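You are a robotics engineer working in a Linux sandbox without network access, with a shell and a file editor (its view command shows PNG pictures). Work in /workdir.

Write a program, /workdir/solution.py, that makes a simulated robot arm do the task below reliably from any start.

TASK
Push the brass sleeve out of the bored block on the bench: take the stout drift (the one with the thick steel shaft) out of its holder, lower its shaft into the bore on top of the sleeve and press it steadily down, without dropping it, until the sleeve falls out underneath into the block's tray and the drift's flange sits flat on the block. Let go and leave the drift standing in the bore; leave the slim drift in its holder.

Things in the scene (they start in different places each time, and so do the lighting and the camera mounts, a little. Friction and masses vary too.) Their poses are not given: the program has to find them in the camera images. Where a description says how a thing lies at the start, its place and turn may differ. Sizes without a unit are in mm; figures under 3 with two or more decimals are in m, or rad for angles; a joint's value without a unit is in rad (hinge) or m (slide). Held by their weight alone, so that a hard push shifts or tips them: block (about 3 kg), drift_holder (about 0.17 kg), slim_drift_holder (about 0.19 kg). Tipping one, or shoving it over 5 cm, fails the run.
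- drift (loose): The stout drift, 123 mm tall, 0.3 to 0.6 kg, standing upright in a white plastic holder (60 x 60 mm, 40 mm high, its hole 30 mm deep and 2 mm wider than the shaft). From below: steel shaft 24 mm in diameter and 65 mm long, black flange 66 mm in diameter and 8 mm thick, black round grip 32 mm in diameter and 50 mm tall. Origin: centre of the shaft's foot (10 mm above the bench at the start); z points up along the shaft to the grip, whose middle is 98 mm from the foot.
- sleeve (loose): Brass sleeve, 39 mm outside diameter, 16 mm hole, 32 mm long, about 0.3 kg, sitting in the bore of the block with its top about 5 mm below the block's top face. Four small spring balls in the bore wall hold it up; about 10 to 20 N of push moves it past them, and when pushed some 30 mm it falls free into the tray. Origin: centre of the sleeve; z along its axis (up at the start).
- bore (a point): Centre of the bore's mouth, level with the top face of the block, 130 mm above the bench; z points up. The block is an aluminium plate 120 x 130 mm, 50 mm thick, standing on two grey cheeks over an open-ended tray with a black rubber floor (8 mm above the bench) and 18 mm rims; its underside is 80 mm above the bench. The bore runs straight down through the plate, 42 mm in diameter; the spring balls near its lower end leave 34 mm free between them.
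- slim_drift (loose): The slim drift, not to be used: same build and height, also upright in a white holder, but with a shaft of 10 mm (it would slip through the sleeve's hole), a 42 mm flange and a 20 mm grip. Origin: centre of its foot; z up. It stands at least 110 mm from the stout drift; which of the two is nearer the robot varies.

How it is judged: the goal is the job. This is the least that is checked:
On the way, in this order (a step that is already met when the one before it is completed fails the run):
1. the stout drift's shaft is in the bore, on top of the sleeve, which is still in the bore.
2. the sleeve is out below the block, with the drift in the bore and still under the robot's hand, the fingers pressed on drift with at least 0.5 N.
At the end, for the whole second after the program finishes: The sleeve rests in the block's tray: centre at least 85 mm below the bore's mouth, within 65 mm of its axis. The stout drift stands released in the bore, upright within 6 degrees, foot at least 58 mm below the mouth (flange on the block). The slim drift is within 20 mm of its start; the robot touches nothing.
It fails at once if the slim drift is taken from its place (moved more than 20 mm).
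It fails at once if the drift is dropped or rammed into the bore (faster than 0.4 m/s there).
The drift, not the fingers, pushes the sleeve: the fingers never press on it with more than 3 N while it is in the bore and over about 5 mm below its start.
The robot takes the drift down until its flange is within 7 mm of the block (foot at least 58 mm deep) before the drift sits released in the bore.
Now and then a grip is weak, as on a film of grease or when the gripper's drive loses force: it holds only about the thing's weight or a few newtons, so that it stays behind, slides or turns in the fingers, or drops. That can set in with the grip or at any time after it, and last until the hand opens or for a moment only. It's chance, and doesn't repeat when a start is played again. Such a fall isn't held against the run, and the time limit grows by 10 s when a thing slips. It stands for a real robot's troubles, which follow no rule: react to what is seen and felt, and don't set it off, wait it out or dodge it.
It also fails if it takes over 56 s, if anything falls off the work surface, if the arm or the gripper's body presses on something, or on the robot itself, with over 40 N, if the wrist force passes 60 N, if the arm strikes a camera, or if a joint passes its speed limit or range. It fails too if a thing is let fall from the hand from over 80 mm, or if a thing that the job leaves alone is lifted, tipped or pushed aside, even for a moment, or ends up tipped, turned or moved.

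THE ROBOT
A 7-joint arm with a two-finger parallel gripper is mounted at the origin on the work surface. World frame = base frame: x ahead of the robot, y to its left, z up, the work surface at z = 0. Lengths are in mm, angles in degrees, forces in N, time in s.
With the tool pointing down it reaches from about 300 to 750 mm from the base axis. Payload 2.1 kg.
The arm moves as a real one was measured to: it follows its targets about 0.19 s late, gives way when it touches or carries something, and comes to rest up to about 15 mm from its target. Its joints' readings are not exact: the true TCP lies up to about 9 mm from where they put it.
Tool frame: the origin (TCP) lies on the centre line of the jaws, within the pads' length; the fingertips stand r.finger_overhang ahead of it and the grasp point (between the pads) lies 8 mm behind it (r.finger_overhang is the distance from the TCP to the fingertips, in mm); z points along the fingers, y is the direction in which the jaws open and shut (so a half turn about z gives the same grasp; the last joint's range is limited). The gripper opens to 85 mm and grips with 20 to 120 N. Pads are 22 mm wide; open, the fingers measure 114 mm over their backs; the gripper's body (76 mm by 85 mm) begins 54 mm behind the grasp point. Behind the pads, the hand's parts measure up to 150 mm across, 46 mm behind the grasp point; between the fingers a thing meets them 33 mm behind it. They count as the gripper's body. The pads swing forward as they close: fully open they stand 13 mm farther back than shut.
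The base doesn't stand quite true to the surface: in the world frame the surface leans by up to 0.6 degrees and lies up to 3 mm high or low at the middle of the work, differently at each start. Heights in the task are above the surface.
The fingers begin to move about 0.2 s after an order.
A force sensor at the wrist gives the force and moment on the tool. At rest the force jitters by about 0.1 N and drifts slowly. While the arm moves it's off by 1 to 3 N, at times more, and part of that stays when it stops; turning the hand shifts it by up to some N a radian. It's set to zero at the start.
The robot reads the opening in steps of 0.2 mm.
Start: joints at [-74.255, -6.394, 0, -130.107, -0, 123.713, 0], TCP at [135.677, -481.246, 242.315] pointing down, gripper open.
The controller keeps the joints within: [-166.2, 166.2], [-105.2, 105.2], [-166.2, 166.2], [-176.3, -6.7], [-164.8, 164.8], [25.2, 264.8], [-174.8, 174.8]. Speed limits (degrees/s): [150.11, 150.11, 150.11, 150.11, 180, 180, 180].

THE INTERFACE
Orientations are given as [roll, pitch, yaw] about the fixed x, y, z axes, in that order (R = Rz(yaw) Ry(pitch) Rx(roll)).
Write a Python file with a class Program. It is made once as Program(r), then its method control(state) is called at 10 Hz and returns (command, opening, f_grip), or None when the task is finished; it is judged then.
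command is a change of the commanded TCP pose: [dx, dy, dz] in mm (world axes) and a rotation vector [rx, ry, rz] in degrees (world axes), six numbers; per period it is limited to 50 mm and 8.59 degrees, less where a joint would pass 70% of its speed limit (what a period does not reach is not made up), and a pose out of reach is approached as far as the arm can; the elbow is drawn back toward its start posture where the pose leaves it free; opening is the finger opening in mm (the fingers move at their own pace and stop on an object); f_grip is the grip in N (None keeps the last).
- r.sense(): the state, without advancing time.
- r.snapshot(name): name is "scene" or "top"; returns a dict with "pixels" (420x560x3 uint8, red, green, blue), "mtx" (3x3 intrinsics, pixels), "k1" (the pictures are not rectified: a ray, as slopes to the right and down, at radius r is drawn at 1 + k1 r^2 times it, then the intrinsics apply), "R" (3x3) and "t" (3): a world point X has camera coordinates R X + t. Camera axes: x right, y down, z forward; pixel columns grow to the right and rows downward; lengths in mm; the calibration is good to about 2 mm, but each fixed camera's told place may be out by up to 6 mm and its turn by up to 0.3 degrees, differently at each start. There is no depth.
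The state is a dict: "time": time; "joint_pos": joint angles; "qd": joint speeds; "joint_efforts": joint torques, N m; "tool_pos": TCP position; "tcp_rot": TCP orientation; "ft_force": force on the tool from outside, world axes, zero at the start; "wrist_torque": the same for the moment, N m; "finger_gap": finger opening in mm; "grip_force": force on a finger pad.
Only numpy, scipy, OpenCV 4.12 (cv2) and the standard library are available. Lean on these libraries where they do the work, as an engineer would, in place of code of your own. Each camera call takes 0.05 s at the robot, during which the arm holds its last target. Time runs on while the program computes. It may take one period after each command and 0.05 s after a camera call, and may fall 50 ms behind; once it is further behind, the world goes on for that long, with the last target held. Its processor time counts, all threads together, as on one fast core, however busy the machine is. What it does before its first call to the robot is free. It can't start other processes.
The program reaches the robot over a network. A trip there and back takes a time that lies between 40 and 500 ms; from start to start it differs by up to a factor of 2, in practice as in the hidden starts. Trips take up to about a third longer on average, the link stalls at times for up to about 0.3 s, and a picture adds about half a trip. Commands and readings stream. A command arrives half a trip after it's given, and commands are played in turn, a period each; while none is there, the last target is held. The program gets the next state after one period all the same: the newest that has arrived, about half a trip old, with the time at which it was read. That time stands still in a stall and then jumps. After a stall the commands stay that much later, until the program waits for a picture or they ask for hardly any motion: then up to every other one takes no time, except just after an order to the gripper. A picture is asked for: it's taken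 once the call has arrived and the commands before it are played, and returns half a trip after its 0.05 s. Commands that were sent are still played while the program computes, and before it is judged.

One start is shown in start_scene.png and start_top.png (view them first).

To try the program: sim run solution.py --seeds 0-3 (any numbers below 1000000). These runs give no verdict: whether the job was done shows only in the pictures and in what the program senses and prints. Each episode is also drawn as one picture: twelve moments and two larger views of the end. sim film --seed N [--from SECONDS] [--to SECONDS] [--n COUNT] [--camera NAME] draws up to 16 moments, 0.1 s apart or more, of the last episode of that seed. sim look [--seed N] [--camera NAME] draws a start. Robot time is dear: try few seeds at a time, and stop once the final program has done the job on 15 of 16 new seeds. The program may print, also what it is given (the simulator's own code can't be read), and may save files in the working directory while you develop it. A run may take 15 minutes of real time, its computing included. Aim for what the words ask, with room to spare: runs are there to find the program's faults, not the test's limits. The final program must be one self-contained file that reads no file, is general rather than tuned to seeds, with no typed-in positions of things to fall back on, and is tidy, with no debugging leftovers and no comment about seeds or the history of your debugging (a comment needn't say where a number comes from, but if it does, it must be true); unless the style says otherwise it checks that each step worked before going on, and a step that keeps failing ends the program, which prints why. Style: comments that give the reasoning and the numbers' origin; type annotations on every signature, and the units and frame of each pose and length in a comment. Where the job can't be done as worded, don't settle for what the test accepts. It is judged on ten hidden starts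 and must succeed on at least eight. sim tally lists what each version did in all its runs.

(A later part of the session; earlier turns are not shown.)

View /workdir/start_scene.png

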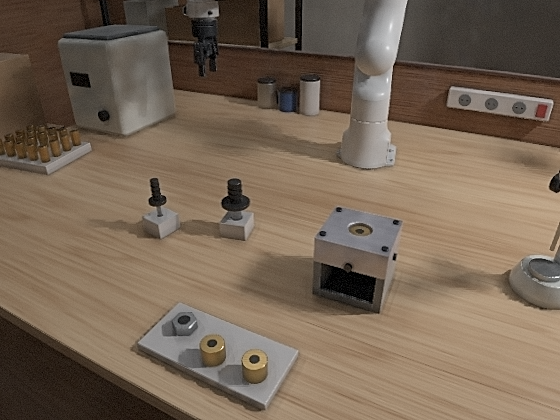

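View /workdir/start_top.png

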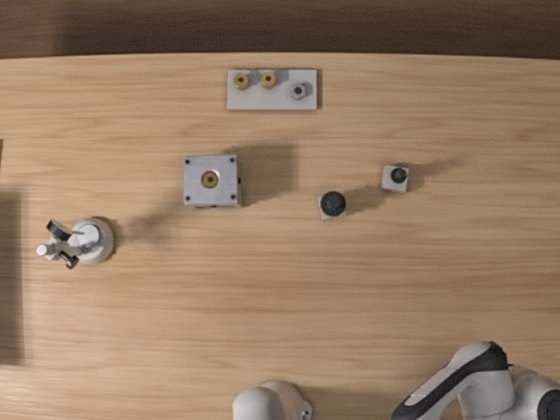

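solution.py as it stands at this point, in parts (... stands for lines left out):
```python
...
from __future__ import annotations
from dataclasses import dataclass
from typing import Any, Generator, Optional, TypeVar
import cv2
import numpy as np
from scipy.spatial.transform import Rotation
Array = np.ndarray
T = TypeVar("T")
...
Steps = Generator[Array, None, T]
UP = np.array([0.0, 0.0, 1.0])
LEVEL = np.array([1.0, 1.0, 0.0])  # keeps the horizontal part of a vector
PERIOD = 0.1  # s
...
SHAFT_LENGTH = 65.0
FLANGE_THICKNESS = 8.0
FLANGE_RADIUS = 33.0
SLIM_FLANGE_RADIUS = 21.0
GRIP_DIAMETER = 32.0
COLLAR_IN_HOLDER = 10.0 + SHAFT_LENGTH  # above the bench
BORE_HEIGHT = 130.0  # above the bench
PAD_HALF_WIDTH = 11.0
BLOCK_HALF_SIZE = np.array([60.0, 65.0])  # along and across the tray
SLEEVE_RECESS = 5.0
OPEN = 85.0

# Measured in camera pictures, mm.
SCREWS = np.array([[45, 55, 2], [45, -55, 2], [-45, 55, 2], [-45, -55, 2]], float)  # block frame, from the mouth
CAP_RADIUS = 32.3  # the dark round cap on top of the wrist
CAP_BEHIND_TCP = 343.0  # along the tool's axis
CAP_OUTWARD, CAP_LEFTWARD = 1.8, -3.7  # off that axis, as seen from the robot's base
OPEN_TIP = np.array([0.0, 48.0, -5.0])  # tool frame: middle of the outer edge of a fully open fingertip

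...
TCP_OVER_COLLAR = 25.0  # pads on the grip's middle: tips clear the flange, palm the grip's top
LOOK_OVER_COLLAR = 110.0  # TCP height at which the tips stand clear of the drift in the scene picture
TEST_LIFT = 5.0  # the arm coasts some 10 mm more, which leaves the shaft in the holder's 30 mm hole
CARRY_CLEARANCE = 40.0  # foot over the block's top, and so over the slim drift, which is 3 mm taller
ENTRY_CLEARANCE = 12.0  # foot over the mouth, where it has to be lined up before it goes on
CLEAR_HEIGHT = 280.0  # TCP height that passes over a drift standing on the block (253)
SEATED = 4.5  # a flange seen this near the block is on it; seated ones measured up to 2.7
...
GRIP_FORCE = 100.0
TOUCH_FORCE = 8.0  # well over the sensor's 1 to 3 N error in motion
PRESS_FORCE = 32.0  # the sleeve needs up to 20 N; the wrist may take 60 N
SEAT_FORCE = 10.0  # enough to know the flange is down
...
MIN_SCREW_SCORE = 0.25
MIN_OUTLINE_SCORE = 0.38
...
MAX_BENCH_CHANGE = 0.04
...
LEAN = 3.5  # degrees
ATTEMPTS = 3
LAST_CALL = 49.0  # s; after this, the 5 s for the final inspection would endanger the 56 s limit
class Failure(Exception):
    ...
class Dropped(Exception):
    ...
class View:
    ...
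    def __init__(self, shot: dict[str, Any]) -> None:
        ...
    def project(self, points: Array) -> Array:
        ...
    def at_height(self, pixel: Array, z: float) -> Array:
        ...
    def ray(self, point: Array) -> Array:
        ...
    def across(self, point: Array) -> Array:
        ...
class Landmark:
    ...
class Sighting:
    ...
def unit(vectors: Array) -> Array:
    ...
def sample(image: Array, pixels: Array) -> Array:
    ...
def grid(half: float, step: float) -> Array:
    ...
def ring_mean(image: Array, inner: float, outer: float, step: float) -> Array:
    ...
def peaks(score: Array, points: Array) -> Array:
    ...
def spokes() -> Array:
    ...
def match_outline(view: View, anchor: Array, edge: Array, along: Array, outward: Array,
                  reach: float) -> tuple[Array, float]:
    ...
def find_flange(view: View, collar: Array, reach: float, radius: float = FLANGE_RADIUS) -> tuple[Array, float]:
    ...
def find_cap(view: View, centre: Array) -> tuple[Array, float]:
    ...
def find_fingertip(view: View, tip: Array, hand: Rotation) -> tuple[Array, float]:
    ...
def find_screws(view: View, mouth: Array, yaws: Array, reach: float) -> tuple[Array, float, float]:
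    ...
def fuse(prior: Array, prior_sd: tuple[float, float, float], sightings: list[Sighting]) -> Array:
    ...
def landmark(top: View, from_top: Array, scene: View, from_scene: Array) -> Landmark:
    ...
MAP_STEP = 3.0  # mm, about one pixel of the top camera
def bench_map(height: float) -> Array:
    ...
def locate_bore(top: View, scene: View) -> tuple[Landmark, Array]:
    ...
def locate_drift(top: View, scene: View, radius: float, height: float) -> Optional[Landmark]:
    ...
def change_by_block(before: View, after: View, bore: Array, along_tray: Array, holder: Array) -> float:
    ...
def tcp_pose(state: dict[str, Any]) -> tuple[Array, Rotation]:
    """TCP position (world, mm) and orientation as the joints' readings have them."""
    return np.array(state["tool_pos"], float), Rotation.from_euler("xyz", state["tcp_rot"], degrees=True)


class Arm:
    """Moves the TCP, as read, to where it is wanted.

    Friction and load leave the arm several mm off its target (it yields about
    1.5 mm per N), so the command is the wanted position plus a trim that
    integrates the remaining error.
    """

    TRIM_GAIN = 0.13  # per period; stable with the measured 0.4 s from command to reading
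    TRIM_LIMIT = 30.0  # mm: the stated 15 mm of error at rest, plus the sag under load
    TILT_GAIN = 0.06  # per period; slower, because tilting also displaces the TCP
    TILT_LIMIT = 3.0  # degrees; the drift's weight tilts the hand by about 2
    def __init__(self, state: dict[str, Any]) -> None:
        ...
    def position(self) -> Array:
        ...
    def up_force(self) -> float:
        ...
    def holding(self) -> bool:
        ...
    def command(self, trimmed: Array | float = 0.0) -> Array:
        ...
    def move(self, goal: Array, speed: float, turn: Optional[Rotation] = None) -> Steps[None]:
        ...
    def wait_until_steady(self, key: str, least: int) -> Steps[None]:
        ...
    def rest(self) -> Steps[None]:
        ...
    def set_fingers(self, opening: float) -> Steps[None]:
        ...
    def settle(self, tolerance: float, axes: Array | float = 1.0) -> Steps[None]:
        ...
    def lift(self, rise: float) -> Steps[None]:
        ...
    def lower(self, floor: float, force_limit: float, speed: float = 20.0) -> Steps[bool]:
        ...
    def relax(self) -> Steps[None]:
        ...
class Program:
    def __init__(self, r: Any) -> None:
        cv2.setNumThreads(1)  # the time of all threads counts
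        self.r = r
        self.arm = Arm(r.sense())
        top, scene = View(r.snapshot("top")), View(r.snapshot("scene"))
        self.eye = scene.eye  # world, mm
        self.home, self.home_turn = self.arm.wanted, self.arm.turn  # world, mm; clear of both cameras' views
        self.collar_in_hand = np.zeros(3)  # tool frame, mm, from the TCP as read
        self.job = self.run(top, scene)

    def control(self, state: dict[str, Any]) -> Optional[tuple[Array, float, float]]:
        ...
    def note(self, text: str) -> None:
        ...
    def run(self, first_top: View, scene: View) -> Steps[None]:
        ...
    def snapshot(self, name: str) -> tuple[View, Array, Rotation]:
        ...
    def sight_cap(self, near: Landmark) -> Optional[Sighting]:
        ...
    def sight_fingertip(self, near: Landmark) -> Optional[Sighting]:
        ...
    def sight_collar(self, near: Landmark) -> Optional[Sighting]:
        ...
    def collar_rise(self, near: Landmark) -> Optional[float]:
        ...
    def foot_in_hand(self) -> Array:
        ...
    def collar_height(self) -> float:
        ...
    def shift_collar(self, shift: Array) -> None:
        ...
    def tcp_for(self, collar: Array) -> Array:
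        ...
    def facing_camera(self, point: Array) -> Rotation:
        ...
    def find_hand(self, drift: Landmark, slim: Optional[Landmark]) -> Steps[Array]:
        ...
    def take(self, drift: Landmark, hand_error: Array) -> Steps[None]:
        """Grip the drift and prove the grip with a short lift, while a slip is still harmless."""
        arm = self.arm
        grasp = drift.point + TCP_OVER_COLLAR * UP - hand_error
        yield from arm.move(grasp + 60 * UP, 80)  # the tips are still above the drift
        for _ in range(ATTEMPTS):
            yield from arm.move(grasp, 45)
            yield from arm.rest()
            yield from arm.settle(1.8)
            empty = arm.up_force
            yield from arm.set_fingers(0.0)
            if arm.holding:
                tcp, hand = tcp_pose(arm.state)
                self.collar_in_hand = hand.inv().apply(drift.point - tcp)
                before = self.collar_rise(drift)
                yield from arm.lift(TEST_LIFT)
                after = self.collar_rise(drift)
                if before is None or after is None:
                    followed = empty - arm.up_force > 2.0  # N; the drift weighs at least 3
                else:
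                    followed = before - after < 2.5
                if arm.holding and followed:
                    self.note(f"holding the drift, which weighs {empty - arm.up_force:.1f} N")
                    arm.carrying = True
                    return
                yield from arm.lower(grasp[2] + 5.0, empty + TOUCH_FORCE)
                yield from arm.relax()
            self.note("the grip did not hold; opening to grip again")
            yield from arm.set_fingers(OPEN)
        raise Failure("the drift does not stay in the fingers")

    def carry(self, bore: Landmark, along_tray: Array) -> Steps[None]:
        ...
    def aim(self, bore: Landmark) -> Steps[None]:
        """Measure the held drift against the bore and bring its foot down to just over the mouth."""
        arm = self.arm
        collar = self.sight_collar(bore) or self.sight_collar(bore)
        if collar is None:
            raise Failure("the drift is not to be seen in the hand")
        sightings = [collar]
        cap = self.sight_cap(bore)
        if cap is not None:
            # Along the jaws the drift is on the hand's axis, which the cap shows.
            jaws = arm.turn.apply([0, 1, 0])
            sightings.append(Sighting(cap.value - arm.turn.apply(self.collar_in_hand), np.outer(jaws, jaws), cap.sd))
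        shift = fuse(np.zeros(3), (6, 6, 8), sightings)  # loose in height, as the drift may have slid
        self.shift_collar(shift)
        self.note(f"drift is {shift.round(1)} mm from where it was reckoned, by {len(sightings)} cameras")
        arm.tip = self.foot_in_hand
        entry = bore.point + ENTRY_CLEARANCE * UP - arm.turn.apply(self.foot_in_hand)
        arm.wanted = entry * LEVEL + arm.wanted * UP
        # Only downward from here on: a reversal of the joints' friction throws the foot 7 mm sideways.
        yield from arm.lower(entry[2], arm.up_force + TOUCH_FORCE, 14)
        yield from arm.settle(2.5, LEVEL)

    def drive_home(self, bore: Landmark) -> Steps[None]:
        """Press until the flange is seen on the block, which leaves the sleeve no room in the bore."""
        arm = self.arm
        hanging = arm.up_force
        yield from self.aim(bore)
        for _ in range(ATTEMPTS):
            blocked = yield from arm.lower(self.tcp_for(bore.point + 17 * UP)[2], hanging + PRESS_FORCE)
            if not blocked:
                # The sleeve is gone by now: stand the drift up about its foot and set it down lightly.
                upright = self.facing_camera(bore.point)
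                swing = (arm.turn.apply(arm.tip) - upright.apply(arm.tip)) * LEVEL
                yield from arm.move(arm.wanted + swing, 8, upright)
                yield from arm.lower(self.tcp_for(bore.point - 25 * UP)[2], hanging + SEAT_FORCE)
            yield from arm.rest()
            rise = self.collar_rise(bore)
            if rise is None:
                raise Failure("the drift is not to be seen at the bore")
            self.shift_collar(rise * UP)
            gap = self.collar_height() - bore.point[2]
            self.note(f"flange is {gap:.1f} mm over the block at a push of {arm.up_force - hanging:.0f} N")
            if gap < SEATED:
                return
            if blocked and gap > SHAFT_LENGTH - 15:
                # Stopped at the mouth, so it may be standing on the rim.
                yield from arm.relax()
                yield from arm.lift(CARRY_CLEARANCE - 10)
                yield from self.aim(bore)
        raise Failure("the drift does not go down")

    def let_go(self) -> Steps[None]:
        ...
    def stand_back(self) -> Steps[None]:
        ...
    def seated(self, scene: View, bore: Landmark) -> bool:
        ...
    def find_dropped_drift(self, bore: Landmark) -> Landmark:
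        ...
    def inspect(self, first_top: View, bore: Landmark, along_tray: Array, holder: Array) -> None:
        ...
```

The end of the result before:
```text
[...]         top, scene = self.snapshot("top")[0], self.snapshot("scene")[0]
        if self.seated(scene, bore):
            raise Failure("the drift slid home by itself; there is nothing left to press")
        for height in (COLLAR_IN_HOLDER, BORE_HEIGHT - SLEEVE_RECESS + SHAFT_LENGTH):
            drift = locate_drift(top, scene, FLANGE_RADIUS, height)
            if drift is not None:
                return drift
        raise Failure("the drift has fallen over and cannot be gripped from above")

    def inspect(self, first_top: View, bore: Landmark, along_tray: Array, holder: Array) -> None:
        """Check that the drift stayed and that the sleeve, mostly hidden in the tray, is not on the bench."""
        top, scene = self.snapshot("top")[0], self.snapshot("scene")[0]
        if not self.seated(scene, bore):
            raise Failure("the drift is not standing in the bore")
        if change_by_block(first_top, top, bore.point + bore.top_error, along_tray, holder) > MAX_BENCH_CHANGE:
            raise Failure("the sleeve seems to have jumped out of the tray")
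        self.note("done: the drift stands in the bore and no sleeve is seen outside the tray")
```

```bash
cd /workdir; cat > edit.py <<'E'
s=open('solution.py').read()
def rep(a,b):
    global s
    assert s.count(a)==1,a
    s=s.replace(a,b)
def between(a,b,new):
    global s
    i=s.index(a); j=s.index(b,i) if b else len(s)
    s=s[:i]+new+s[j:]
between("        collar = self.sight_collar(bore) or","        shift = fuse(",'''        collar, cap = self.sight_collar(bore), self.sight_cap(bore)
        sightings = [] if collar is None else [collar]
        if cap is not None:
            # The cap shows the hand's axis. The drift is exactly on it along the jaws, and
            # nearly so across them, which has to do if the drift itself was not made out.
            jaws = arm.turn.apply([0, 1, 0])
            seen_part = np.diag(LEVEL) if collar is None else np.outer(jaws, jaws)
            sightings.append(Sighting(cap.value - arm.turn.apply(self.collar_in_hand), seen_part, cap.sd))
        if not sightings:
            raise Failure("neither camera sees the hand over the bore")
''')
rep('''            if rise is None:
                raise Failure("the drift is not to be seen at the bore")
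            self.shift_collar(rise * UP)
''','''            if rise is None:
                self.note("the flange is not made out; going by the arm's reading")
            else:
                self.shift_collar(rise * UP)
''')
rep("Press until the flange is seen on the block","Press until the flange is on the block")
rep("# Measured in camera pictures, mm.","# Estimated from camera pictures, mm.")
rep("the drift's weight tilts the hand by about 2","untrimmed, the loaded hand tilts by about 2")
rep("followed = before - after < 2.5\n","followed = before - after < 2.5  # mm slid in the fingers\n")
rep("# world, mm; clear of both cameras' views","# start pose (world, mm)")
open('solution.py','w').write(s)
E
python3 edit.py; sim run solution.py --seeds 100-107 | grep -v "printed"
```

```text
seed 100: ran (31.97 s, 0.15 s of it while the program computed)
  peaks (forces smoothed over 0.04 s; joint_speed as a share of its limit): {'wrist_N': 7.08, 'joint_speed': 0.27}
      0.3 s  bore at [505.  96. 130.], drift at [ 637. -127.   75.]
      4.3 s  hand is [-4.8  1.2  2.7] mm from its reading, by 2 cameras
      9.9 s  holding the drift, which weighs 4.1 N
     13.7 s  drift is [-2.3 -0.5 -0.2] mm from where it was reckoned, by 2 cameras
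     23.1 s  flange is 0.6 mm over the block at a push of 11 N
     30.2 s  done: the drift stands in the bore and no sleeve is seen outside the tray
seed 101: ran (43.63 s, 0.13 s of it while the program computed)
  peaks (forces smoothed over 0.04 s; joint_speed as a share of its limit): {'wrist_N': 8.29, 'joint_speed': 0.29}
      0.4 s  bore at [550. 167. 129.], drift at [ 607. -245.   75.]
      3.9 s  hand is [0.9 5.9 0.8] mm from its reading, by 2 cameras
     15.1 s  the grip did not hold; opening to grip again
     20.4 s  holding the drift, which weighs 4.3 N
     24.7 s  drift is [-6.1  1.4  2.6] mm from where it was reckoned, by 2 cameras
     34.5 s  flange is 0.4 mm over the block at a push of 12 N
     41.8 s  done: the drift stands in the bore and no sleeve is seen outside the tray
seed 102: ran (34.9 s, 0.08 s of it while the program computed)
  peaks (forces smoothed over 0.04 s; joint_speed as a share of its limit): {'wrist_N': 9.31, 'joint_speed': 0.27}
      0.4 s  bore at [571.  94. 130.], drift at [ 437. -342.   75.]
      2.9 s  hand is [6.5 8.  2.1] mm from its reading, by 2 cameras
     11.3 s  holding the drift, which weighs 3.3 N
     16.3 s  drift is [-9.5  3.  -1.3] mm from where it was reckoned, by 2 cameras
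     25.7 s  flange is 0.9 mm over the block at a push of 11 N
     33.1 s  done: the drift stands in the bore and no sleeve is seen outside the tray
seed 103: ran (34.76 s, 0.09 s of it while the program computed)
  peaks (forces smoothed over 0.04 s; joint_speed as a share of its limit): {'wrist_N': 8.48, 'joint_speed': 0.28}
      0.3 s  bore at [594. 125. 130.], drift at [ 516. -307.   75.]
      3.3 s  hand is [ 2.8 12.1  1.9] mm from its reading, by 2 cameras
     11.5 s  holding the drift, which weighs 3.3 N
     16.1 s  drift is [-10.    1.4  -0.3] mm from where it was reckoned, by 2 cameras
     25.7 s  flange is -0.1 mm over the block at a push of 12 N
     33.1 s  done: the drift stands in the bore and no sleeve is seen outside the tray
seed 104: ran (33.79 s, 0.17 s of it while the program computed)
  peaks (forces smoothed over 0.04 s; joint_speed as a share of its limit): {'wrist_N': 7.11, 'joint_speed': 0.28}
      0.3 s  bore at [663.  75. 129.], drift at [ 680. -164.   74.]
      4.2 s  hand is [-4.8  9.3  3. ] mm from its reading, by 2 cameras
     11.9 s  holding the drift, which weighs 4.5 N
     15.5 s  drift is [-5.4  0.9  0.1] mm from where it was reckoned, by 2 cameras
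     24.8 s  flange is 2.2 mm over the block at a push of 11 N
     32.1 s  done: the drift stands in the bore and no sleeve is seen outside the tray
seed 105: ran (32.77 s, 0.1 s of it while the program computed)
  peaks (forces smoothed over 0.04 s; joint_speed as a share of its limit): {'wrist_N': 7.09, 'joint_speed': 0.32}
      0.3 s  bore at [519. 260. 132.], drift at [ 463. -199.   77.]
      3.1 s  hand is [ 3.1  9.1 -2.4] mm from its reading, by 2 cameras
      8.7 s  holding the drift, which weighs 4.2 N
     13.7 s  drift is [-8.9  1.4  1.5] mm from where it was reckoned, by 2 cameras
     23.4 s  flange is 0.8 mm over the block at a push of 11 N
     31.0 s  done: the drift stands in the bore and no sleeve is seen outside the tray
seed 106: ran (32.6 s, 0.1 s of it while the program computed)
  peaks (forces smoothed over 0.04 s; joint_speed as a share of its limit): {'wrist_N': 7.04, 'joint_speed': 0.29}
      0.4 s  bore at [654. 127. 131.], drift at [ 563. -191.   75.]
      4.0 s  hand is [-1.8  2.8  1.5] mm from its reading, by 2 cameras
      9.9 s  holding the drift, which weighs 4.4 N
     14.1 s  drift is [-5.3  1.3 -2. ] mm from where it was reckoned, by 2 cameras
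     23.2 s  flange is -1.5 mm over the block at a push of 11 N
     30.7 s  done: the drift stands in the bore and no sleeve is seen outside the tray
seed 107: ran (31.26 s, 0.17 s of it while the program computed)
  peaks (forces smoothed over 0.04 s; joint_speed as a share of its limit): {'wrist_N': 8.25, 'joint_speed': 0.27}
      0.3 s  bore at [542.  50. 129.], drift at [ 556. -247.   74.]
      3.6 s  hand is [2.1 1.  2. ] mm from its reading, by 2 cameras
      9.2 s  holding the drift, which weighs 3.5 N
     13.2 s  drift is [-2.7  1.1  0.4] mm from where it was reckoned, by 2 cameras
     22.6 s  flange is -0.7 mm over the block at a push of 11 N
     29.5 s  done: the drift stands in the bore and no sleeve is seen outside the tray
seed 100 drawn, picture: /workdir/pics/film_50_100.png
seed 101 drawn, picture: /workdir/pics/film_50_101.png
seed 102 drawn, picture: /workdir/pics/film_50_102.png
seed 103 drawn, picture: /workdir/pics/film_50_103.png
seed 104 drawn, picture: /workdir/pics/film_50_104.png
seed 105 drawn, picture: /workdir/pics/film_50_105.png
seed 106 drawn, picture: /workdir/pics/film_50_106.png
seed 107 drawn, picture: /workdir/pics/film_50_107.png
8 run
```

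```bash
cd /workdir; cat > crop.py <<'E'
import sys,glob,cv2,numpy as np
ims=[]
for s in range(int(sys.argv[1]),int(sys.argv[2])+1):
    im=cv2.imread(sorted(glob.glob('pics/film_*_%d.png'%s))[-1])[675:]
    t=np.hstack([im[100:330,120:440],im[130:360,740:1060]]); t=cv2.resize(t,None,fx=1.5,fy=1.5,interpolation=cv2.INTER_CUBIC); t=(255*(t/255)**.65).astype('u1'); cv2.putText(t,str(s),(5,25),0,.8,(0,0,255),2); ims.append(t)
cv2.imwrite('z.png',np.vstack([np.hstack(ims[i:i+2]) for i in range(0,len(ims),2)]))
E
python3 crop.py 100 107; sim film --seed 101 --from 9 --to 21 --n 12 --camera scene
```

View /workdir/z.png

```text
picture: /workdir/pics/part_1_101.png
```

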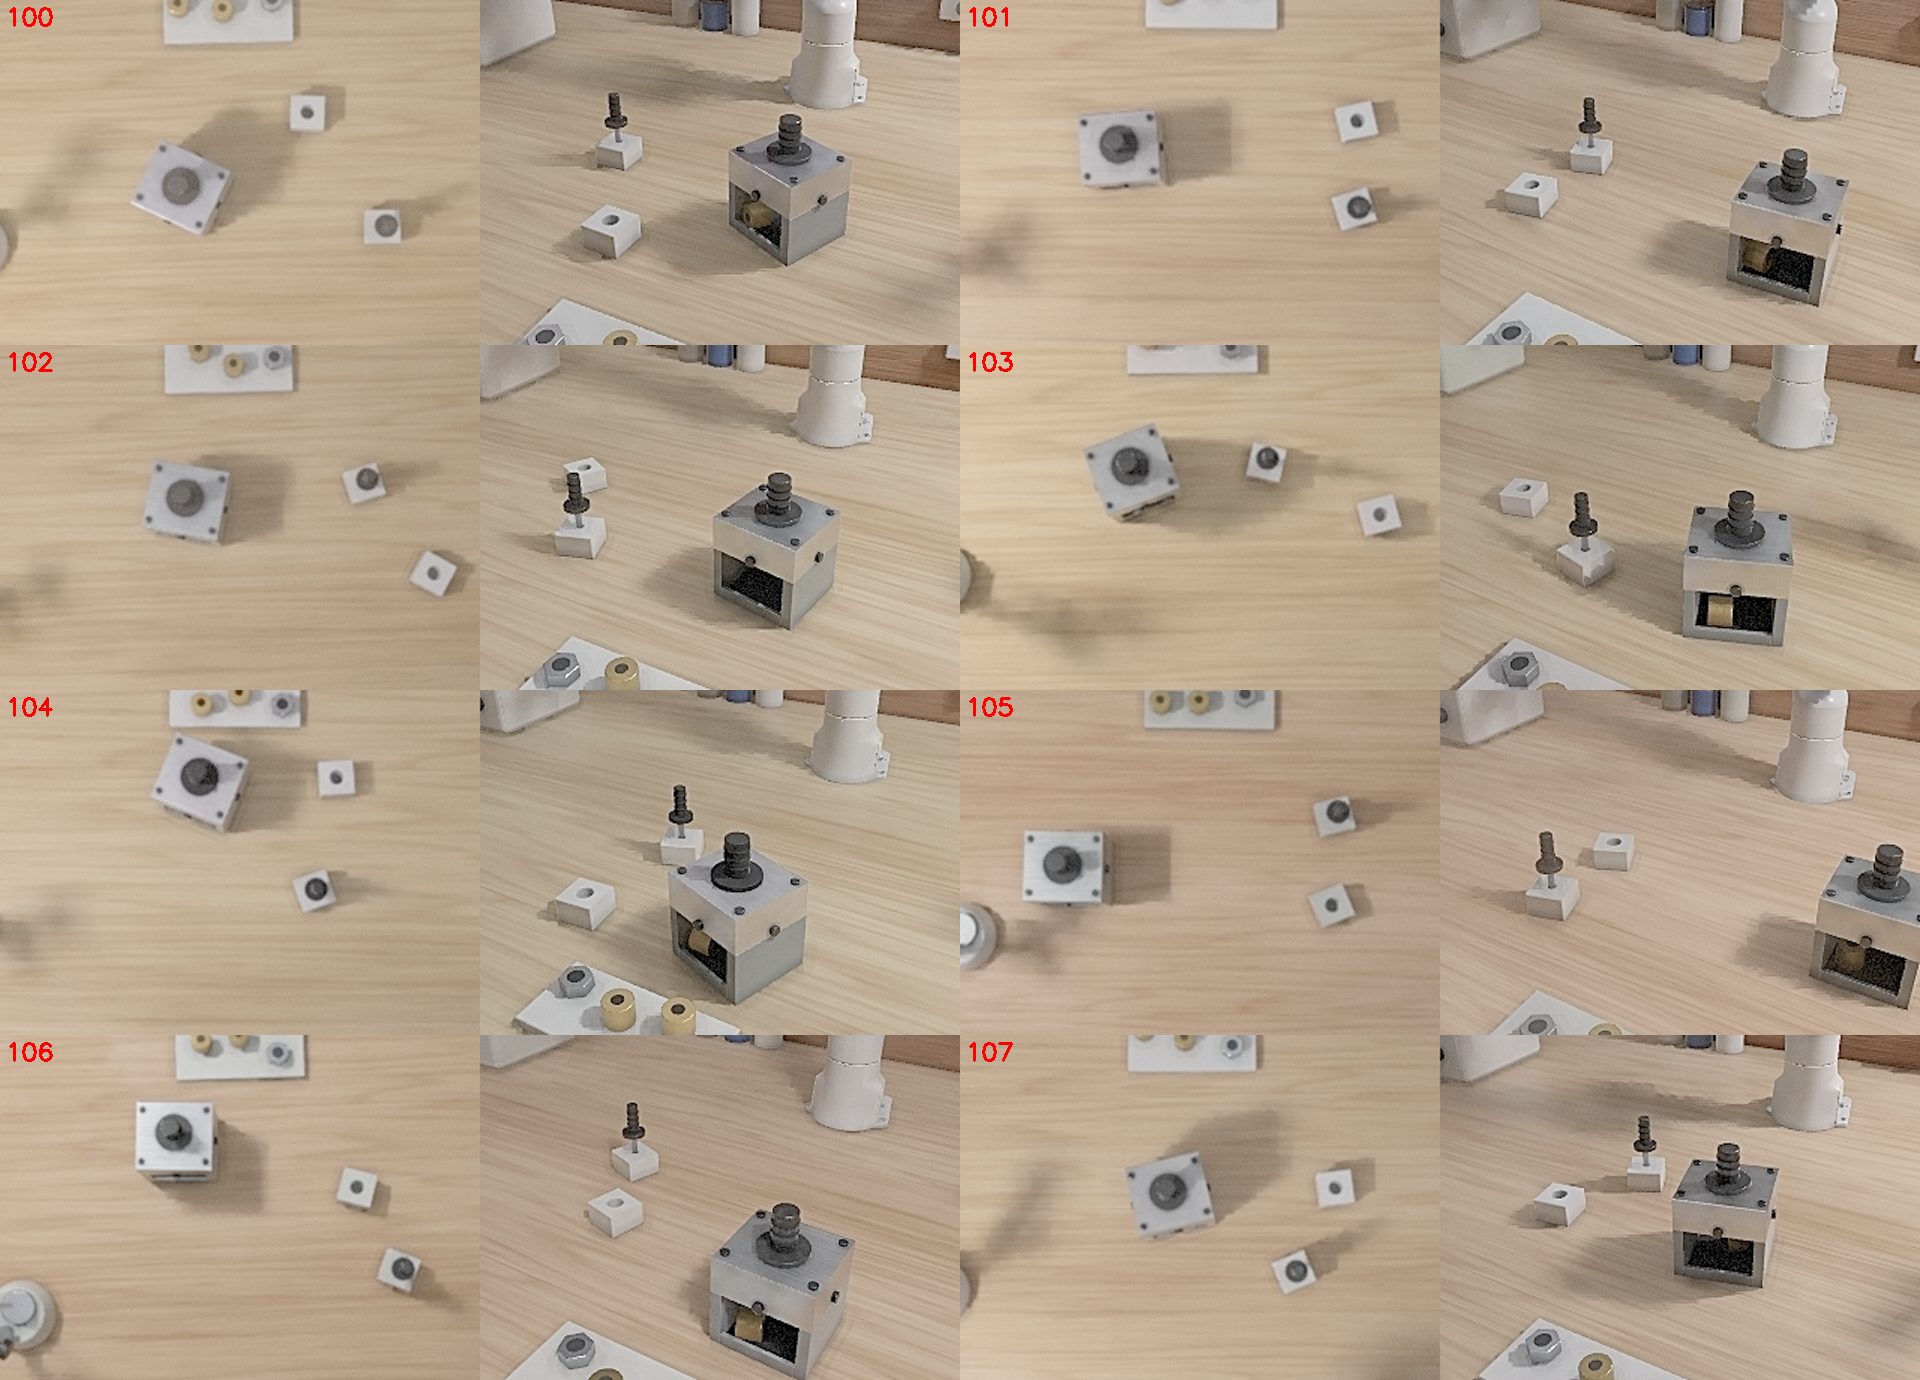

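```bash
cd /workdir; sim run solution.py --seeds 108-115 | grep -v "printed\|drawn"; python3 crop.py 108 115; sim tally | tail -3
```

View /workdir/z.png

```text
seed 108: ran (31.91 s, 0.16 s of it while the program computed)
  peaks (forces smoothed over 0.04 s; joint_speed as a share of its limit): {'wrist_N': 6.18, 'joint_speed': 0.29}
      0.4 s  bore at [484.  97. 131.], drift at [ 356. -255.   76.]
      2.6 s  hand is [-1.1  4.7  1.6] mm from its reading, by 2 cameras
      8.8 s  holding the drift, which weighs 5.3 N
     13.3 s  drift is [-4.5  0.9 -0.8] mm from where it was reckoned, by 2 cameras
     22.9 s  flange is 2.0 mm over the block at a push of 11 N
     30.0 s  done: the drift stands in the bore and no sleeve is seen outside the tray
seed 109: ran (36.02 s, 0.1 s of it while the program computed)
  peaks (forces smoothed over 0.04 s; joint_speed as a share of its limit): {'wrist_N': 6.14, 'joint_speed': 0.3}
      0.4 s  bore at [503. 205. 129.], drift at [ 692. -176.   75.]
      4.2 s  hand is [-4.3  2.3 -3.2] mm from its reading, by 2 cameras
     12.6 s  holding the drift, which weighs 5.3 N
     16.9 s  drift is [-3.9 -0.3  4.8] mm from where it was reckoned, by 2 cameras
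     26.7 s  the flange is not made out; going by the arm's reading
     26.7 s  flange is 1.2 mm over the block at a push of 11 N
     34.2 s  done: the drift stands in the bore and no sleeve is seen outside the tray
seed 110: ran (37.35 s, 0.14 s of it while the program computed)
  peaks (forces smoothed over 0.04 s; joint_speed as a share of its limit): {'wrist_N': 6.09, 'joint_speed': 0.3}
      0.4 s  bore at [613. 256. 128.], drift at [ 624. -247.   74.]
      4.0 s  hand is [-7.3  8.5 -0.8] mm from its reading, by 2 cameras
     12.4 s  holding the drift, which weighs 5.1 N
     17.4 s  drift is [-9.7 -1.8  3.9] mm from where it was reckoned, by 2 cameras
     27.1 s  flange is 3.8 mm over the block at a push of 11 N
     35.4 s  done: the drift stands in the bore and no sleeve is seen outside the tray
seed 111: ran (36.15 s, 0.24 s of it while the program computed)
  peaks (forces smoothed over 0.04 s; joint_speed as a share of its limit): {'wrist_N': 8.1, 'joint_speed': 0.3}
      0.4 s  bore at [589. 174. 130.], drift at [ 633. -152.   75.]
      4.3 s  hand is [-3.6  2.7  1.1] mm from its reading, by 2 cameras
     12.5 s  holding the drift, which weighs 3.3 N
     16.8 s  drift is [-2.1 -0.   1.7] mm from where it was reckoned, by 2 cameras
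     26.5 s  flange is 0.4 mm over the block at a push of 11 N
     34.3 s  done: the drift stands in the bore and no sleeve is seen outside the tray
seed 112: ran (34.51 s, 0.12 s of it while the program computed)
  peaks (forces smoothed over 0.04 s; joint_speed as a share of its limit): {'wrist_N': 7.32, 'joint_speed': 0.3}
      0.3 s  bore at [604. 311. 130.], drift at [ 532. -201.   75.]
      3.5 s  hand is [1.6 7.8 0.4] mm from its reading, by 2 cameras
      9.4 s  holding the drift, which weighs 4.7 N
     14.5 s  drift is [-8.2  3.7  3.8] mm from where it was reckoned, by 2 cameras
     24.4 s  flange is 0.8 mm over the block at a push of 11 N
     32.6 s  done: the drift stands in the bore and no sleeve is seen outside the tray
seed 113: ran (32.06 s, 0.18 s of it while the program computed)
  peaks (forces smoothed over 0.04 s; joint_speed as a share of its limit): {'wrist_N': 6.74, 'joint_speed': 0.29}
      0.4 s  bore at [529.  62. 131.], drift at [ 533. -178.   76.]
      3.8 s  hand is [ 1.7  8.5 -0.5] mm from its reading, by 2 cameras
      9.9 s  holding the drift, which weighs 4.8 N
     13.6 s  drift is [-4.5  1.2 -1.4] mm from where it was reckoned, by 2 cameras
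     23.1 s  flange is 0.2 mm over the block at a push of 11 N
     30.2 s  done: the drift stands in the bore and no sleeve is seen outside the tray
seed 114: ran (31.32 s, 0.17 s of it while the program computed)
  peaks (forces smoothed over 0.04 s; joint_speed as a share of its limit): {'wrist_N': 9.12, 'joint_speed': 0.28}
      0.3 s  bore at [660.  59. 130.], drift at [ 424. -218.   75.]
      2.8 s  hand is [-4.2  1.8  1.7] mm from its reading, by 2 cameras
      8.1 s  holding the drift, which weighs 3.1 N
     12.4 s  drift is [-3.6  2.9  2.5] mm from where it was reckoned, by 2 cameras
     21.9 s  flange is -0.4 mm over the block at a push of 11 N
     29.4 s  done: the drift stands in the bore and no sleeve is seen outside the tray
seed 115: ran (33.9 s, 0.1 s of it while the program computed)
  peaks (forces smoothed over 0.04 s; joint_speed as a share of its limit): {'wrist_N': 9.02, 'joint_speed': 0.27}
      0.5 s  bore at [538. 194. 130.], drift at [ 511. -317.   75.]
      3.3 s  hand is [2.  3.7 0.7] mm from its reading, by 2 cameras
      9.4 s  holding the drift, which weighs 4.8 N
     14.6 s  drift is [-7.9  2.3  1.4] mm from where it was reckoned, by 2 cameras
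     24.3 s  flange is 0.5 mm over the block at a push of 13 N
     32.0 s  done: the drift stands in the bore and no sleeve is seen outside the tray
8 run
version 9, dev_rim.py: 1 runs, on seeds 22; peak wrist force 29 N, highest fall 30 mm, largest shift of a thing to be left alone 0 mm
version 10, dev_lift.py: 1 runs, on seeds 23; peak wrist force 8 N, highest fall 37 mm, largest shift of a thing to be left alone 11 mm
version 11, solution.py as it stands: 16 runs, on seeds 100-115; peak wrist force 9 N, highest fall 39 mm, largest shift of a thing to be left alone 5 mm
```

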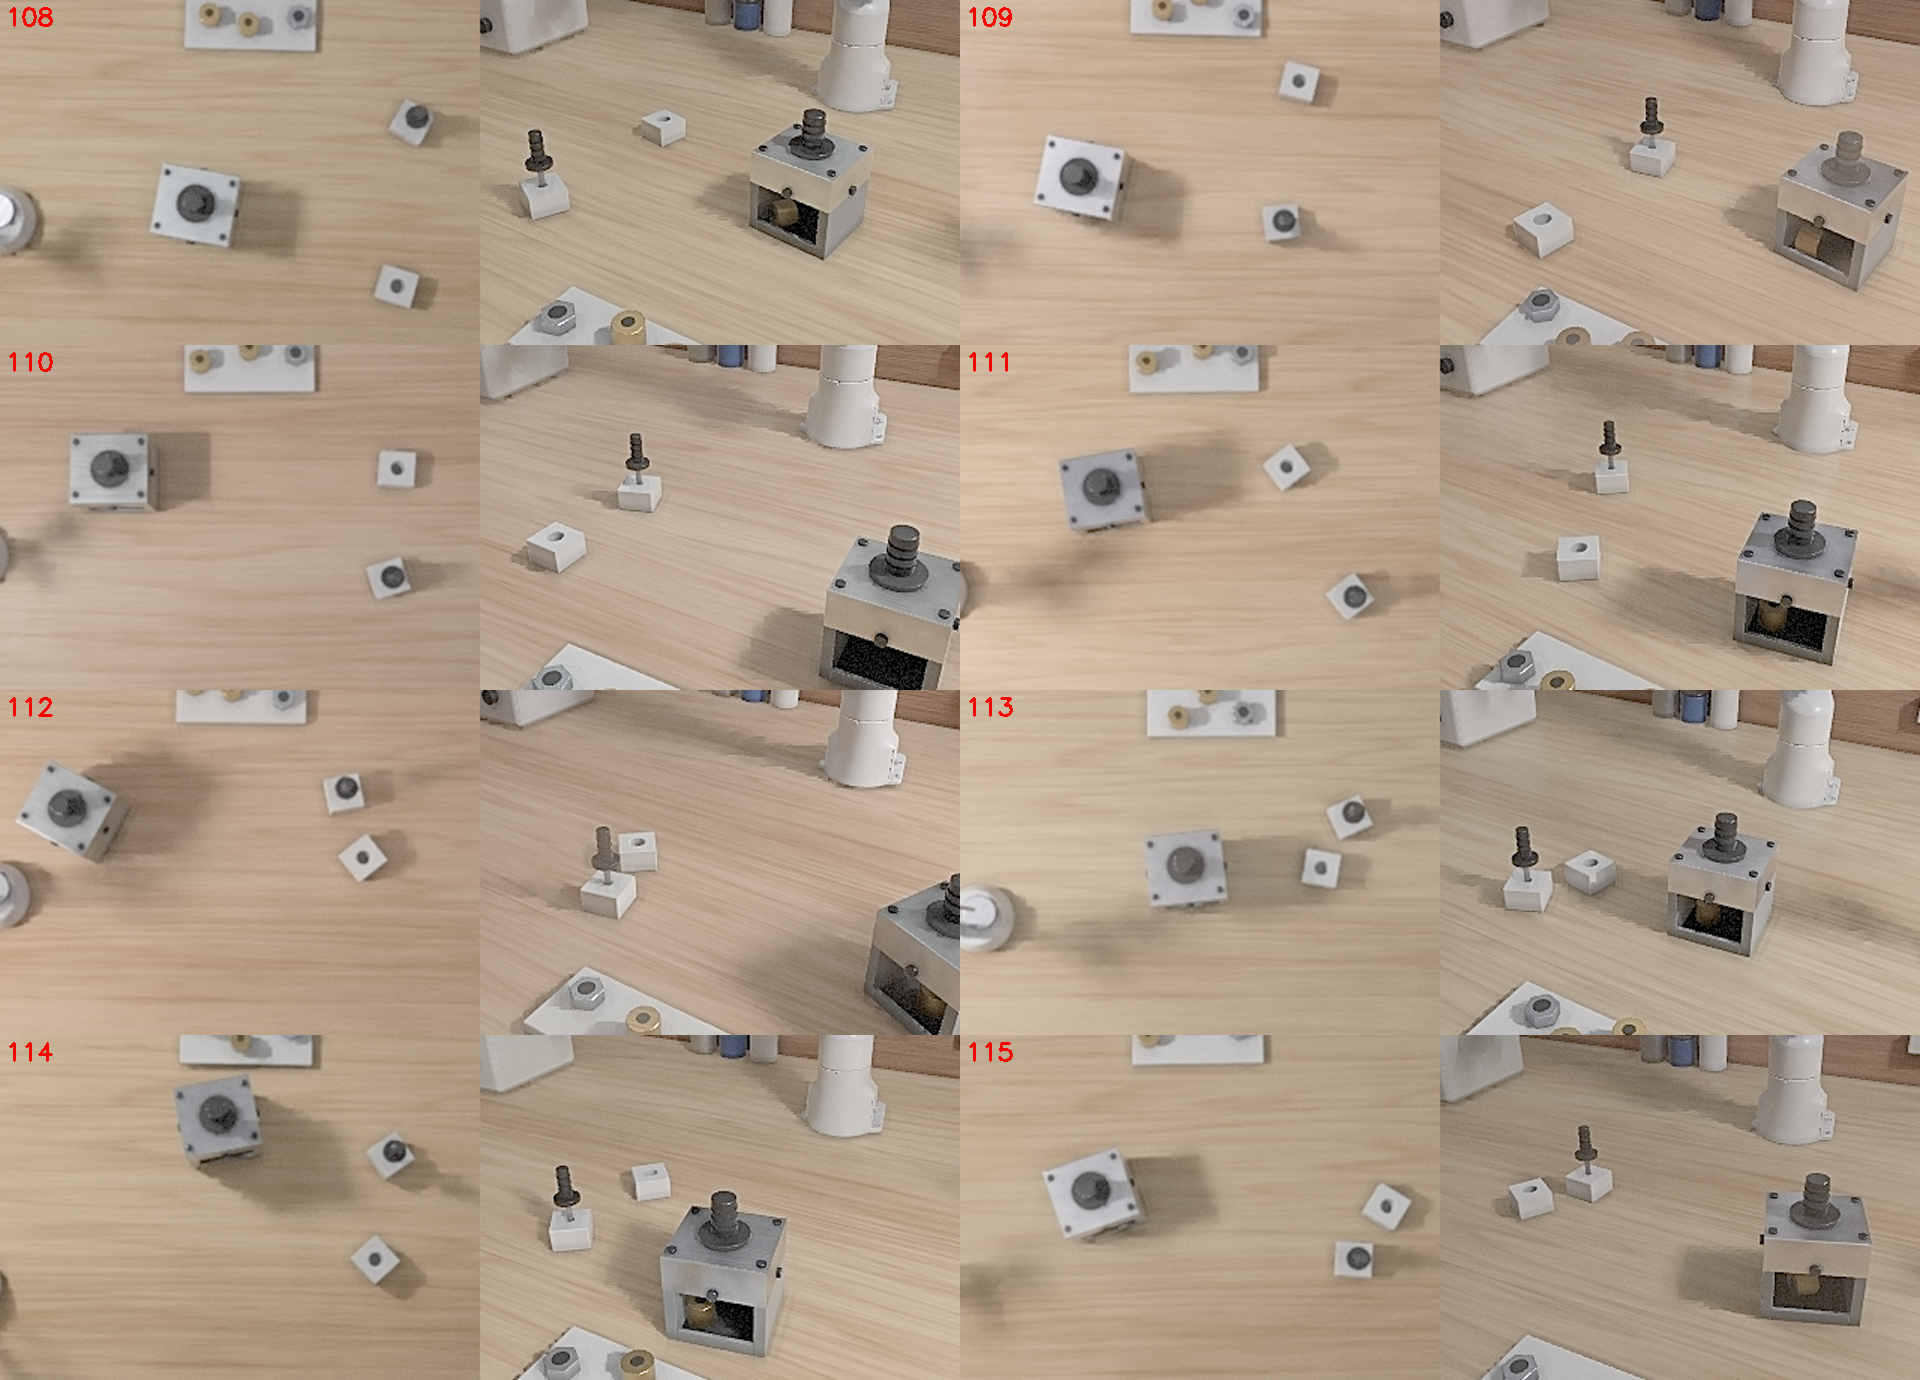

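```bash
cd /workdir; sed -i 's/^SEATED = 4.5 .*/SEATED = 5.5  # a flange seen this near the block is on it; seated ones measured up to about 4/' solution.py; grep -n "^SEATED" solution.py; sim run solution.py --seeds 116-117 | grep -v "printed\|drawn"; python3 crop.py 116 117; sim tally | tail -2; mkdir -p dev; mv dev*.py t?.py try.py v5.py edit.py inj.py tail.py vis.py probe.py grab.py show.py ends.py diff.py crop.py m_*.png data dev/; ls
```

View /workdir/z.png

```text
58:SEATED = 5.5  # a flange seen this near the block is on it; seated ones measured up to about 4
seed 116: ran (35.26 s, 0.25 s of it while the program computed)
  peaks (forces smoothed over 0.04 s; joint_speed as a share of its limit): {'wrist_N': 6.0, 'joint_speed': 0.26}
      0.4 s  bore at [588. 142. 130.], drift at [ 491. -248.   75.]
      3.5 s  hand is [-3.1  9.8  0.7] mm from its reading, by 2 cameras
     11.8 s  holding the drift, which weighs 5.2 N
     16.2 s  drift is [-6.1  0.6  0.8] mm from where it was reckoned, by 2 cameras
     25.5 s  flange is 2.0 mm over the block at a push of 11 N
     33.2 s  done: the drift stands in the bore and no sleeve is seen outside the tray
seed 117: ran (35.07 s, 0.28 s of it while the program computed)
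  peaks (forces smoothed over 0.04 s; joint_speed as a share of its limit): {'wrist_N': 6.65, 'joint_speed': 0.3}
      0.3 s  bore at [661. 186. 131.], drift at [ 476. -221.   75.]
      3.3 s  hand is [-1.6  9.1 -0.3] mm from its reading, by 2 cameras
     11.2 s  holding the drift, which weighs 5.2 N
     16.2 s  drift is [-7.9  0.8  0.4] mm from where it was reckoned, by 2 cameras
     25.6 s  the flange is not made out; going by the arm's reading
     25.6 s  flange is 3.0 mm over the block at a push of 11 N
     33.3 s  done: the drift stands in the bore and no sleeve is seen outside the tray
2 run
version 11, solution.py: 16 runs, on seeds 100-115; peak wrist force 9 N, highest fall 39 mm, largest shift of a thing to be left alone 5 mm
version 12, solution.py as it stands: 2 runs, on seeds 116-117; peak wrist force 7 N, highest fall 32 mm, largest shift of a thing to be left alone 0 mm
dev
pics
solution.py
start_scene.png
start_top.png
z.png
```

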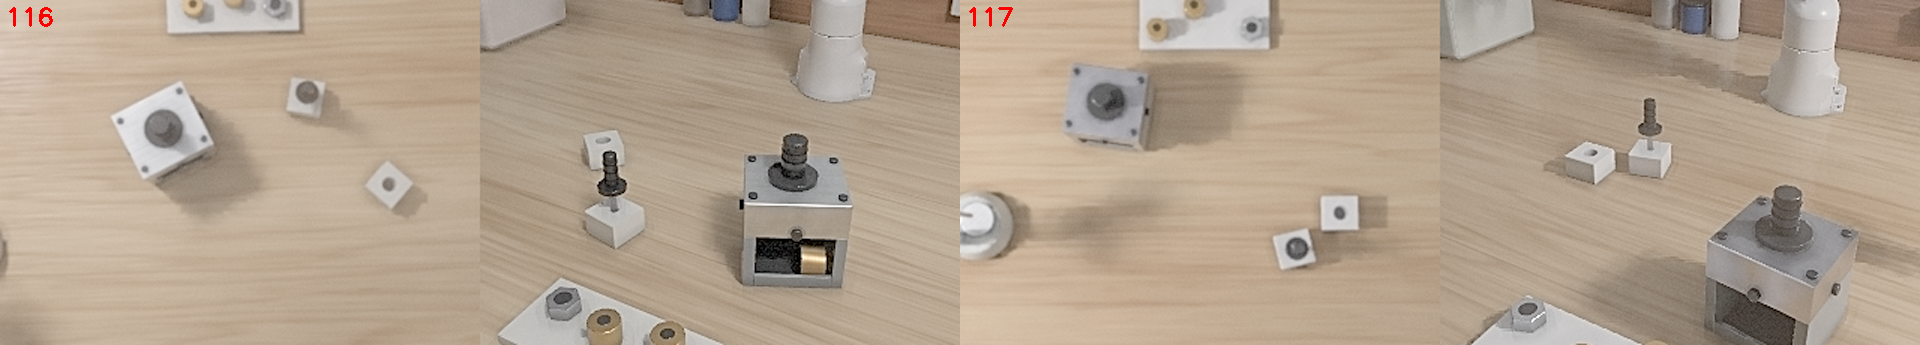

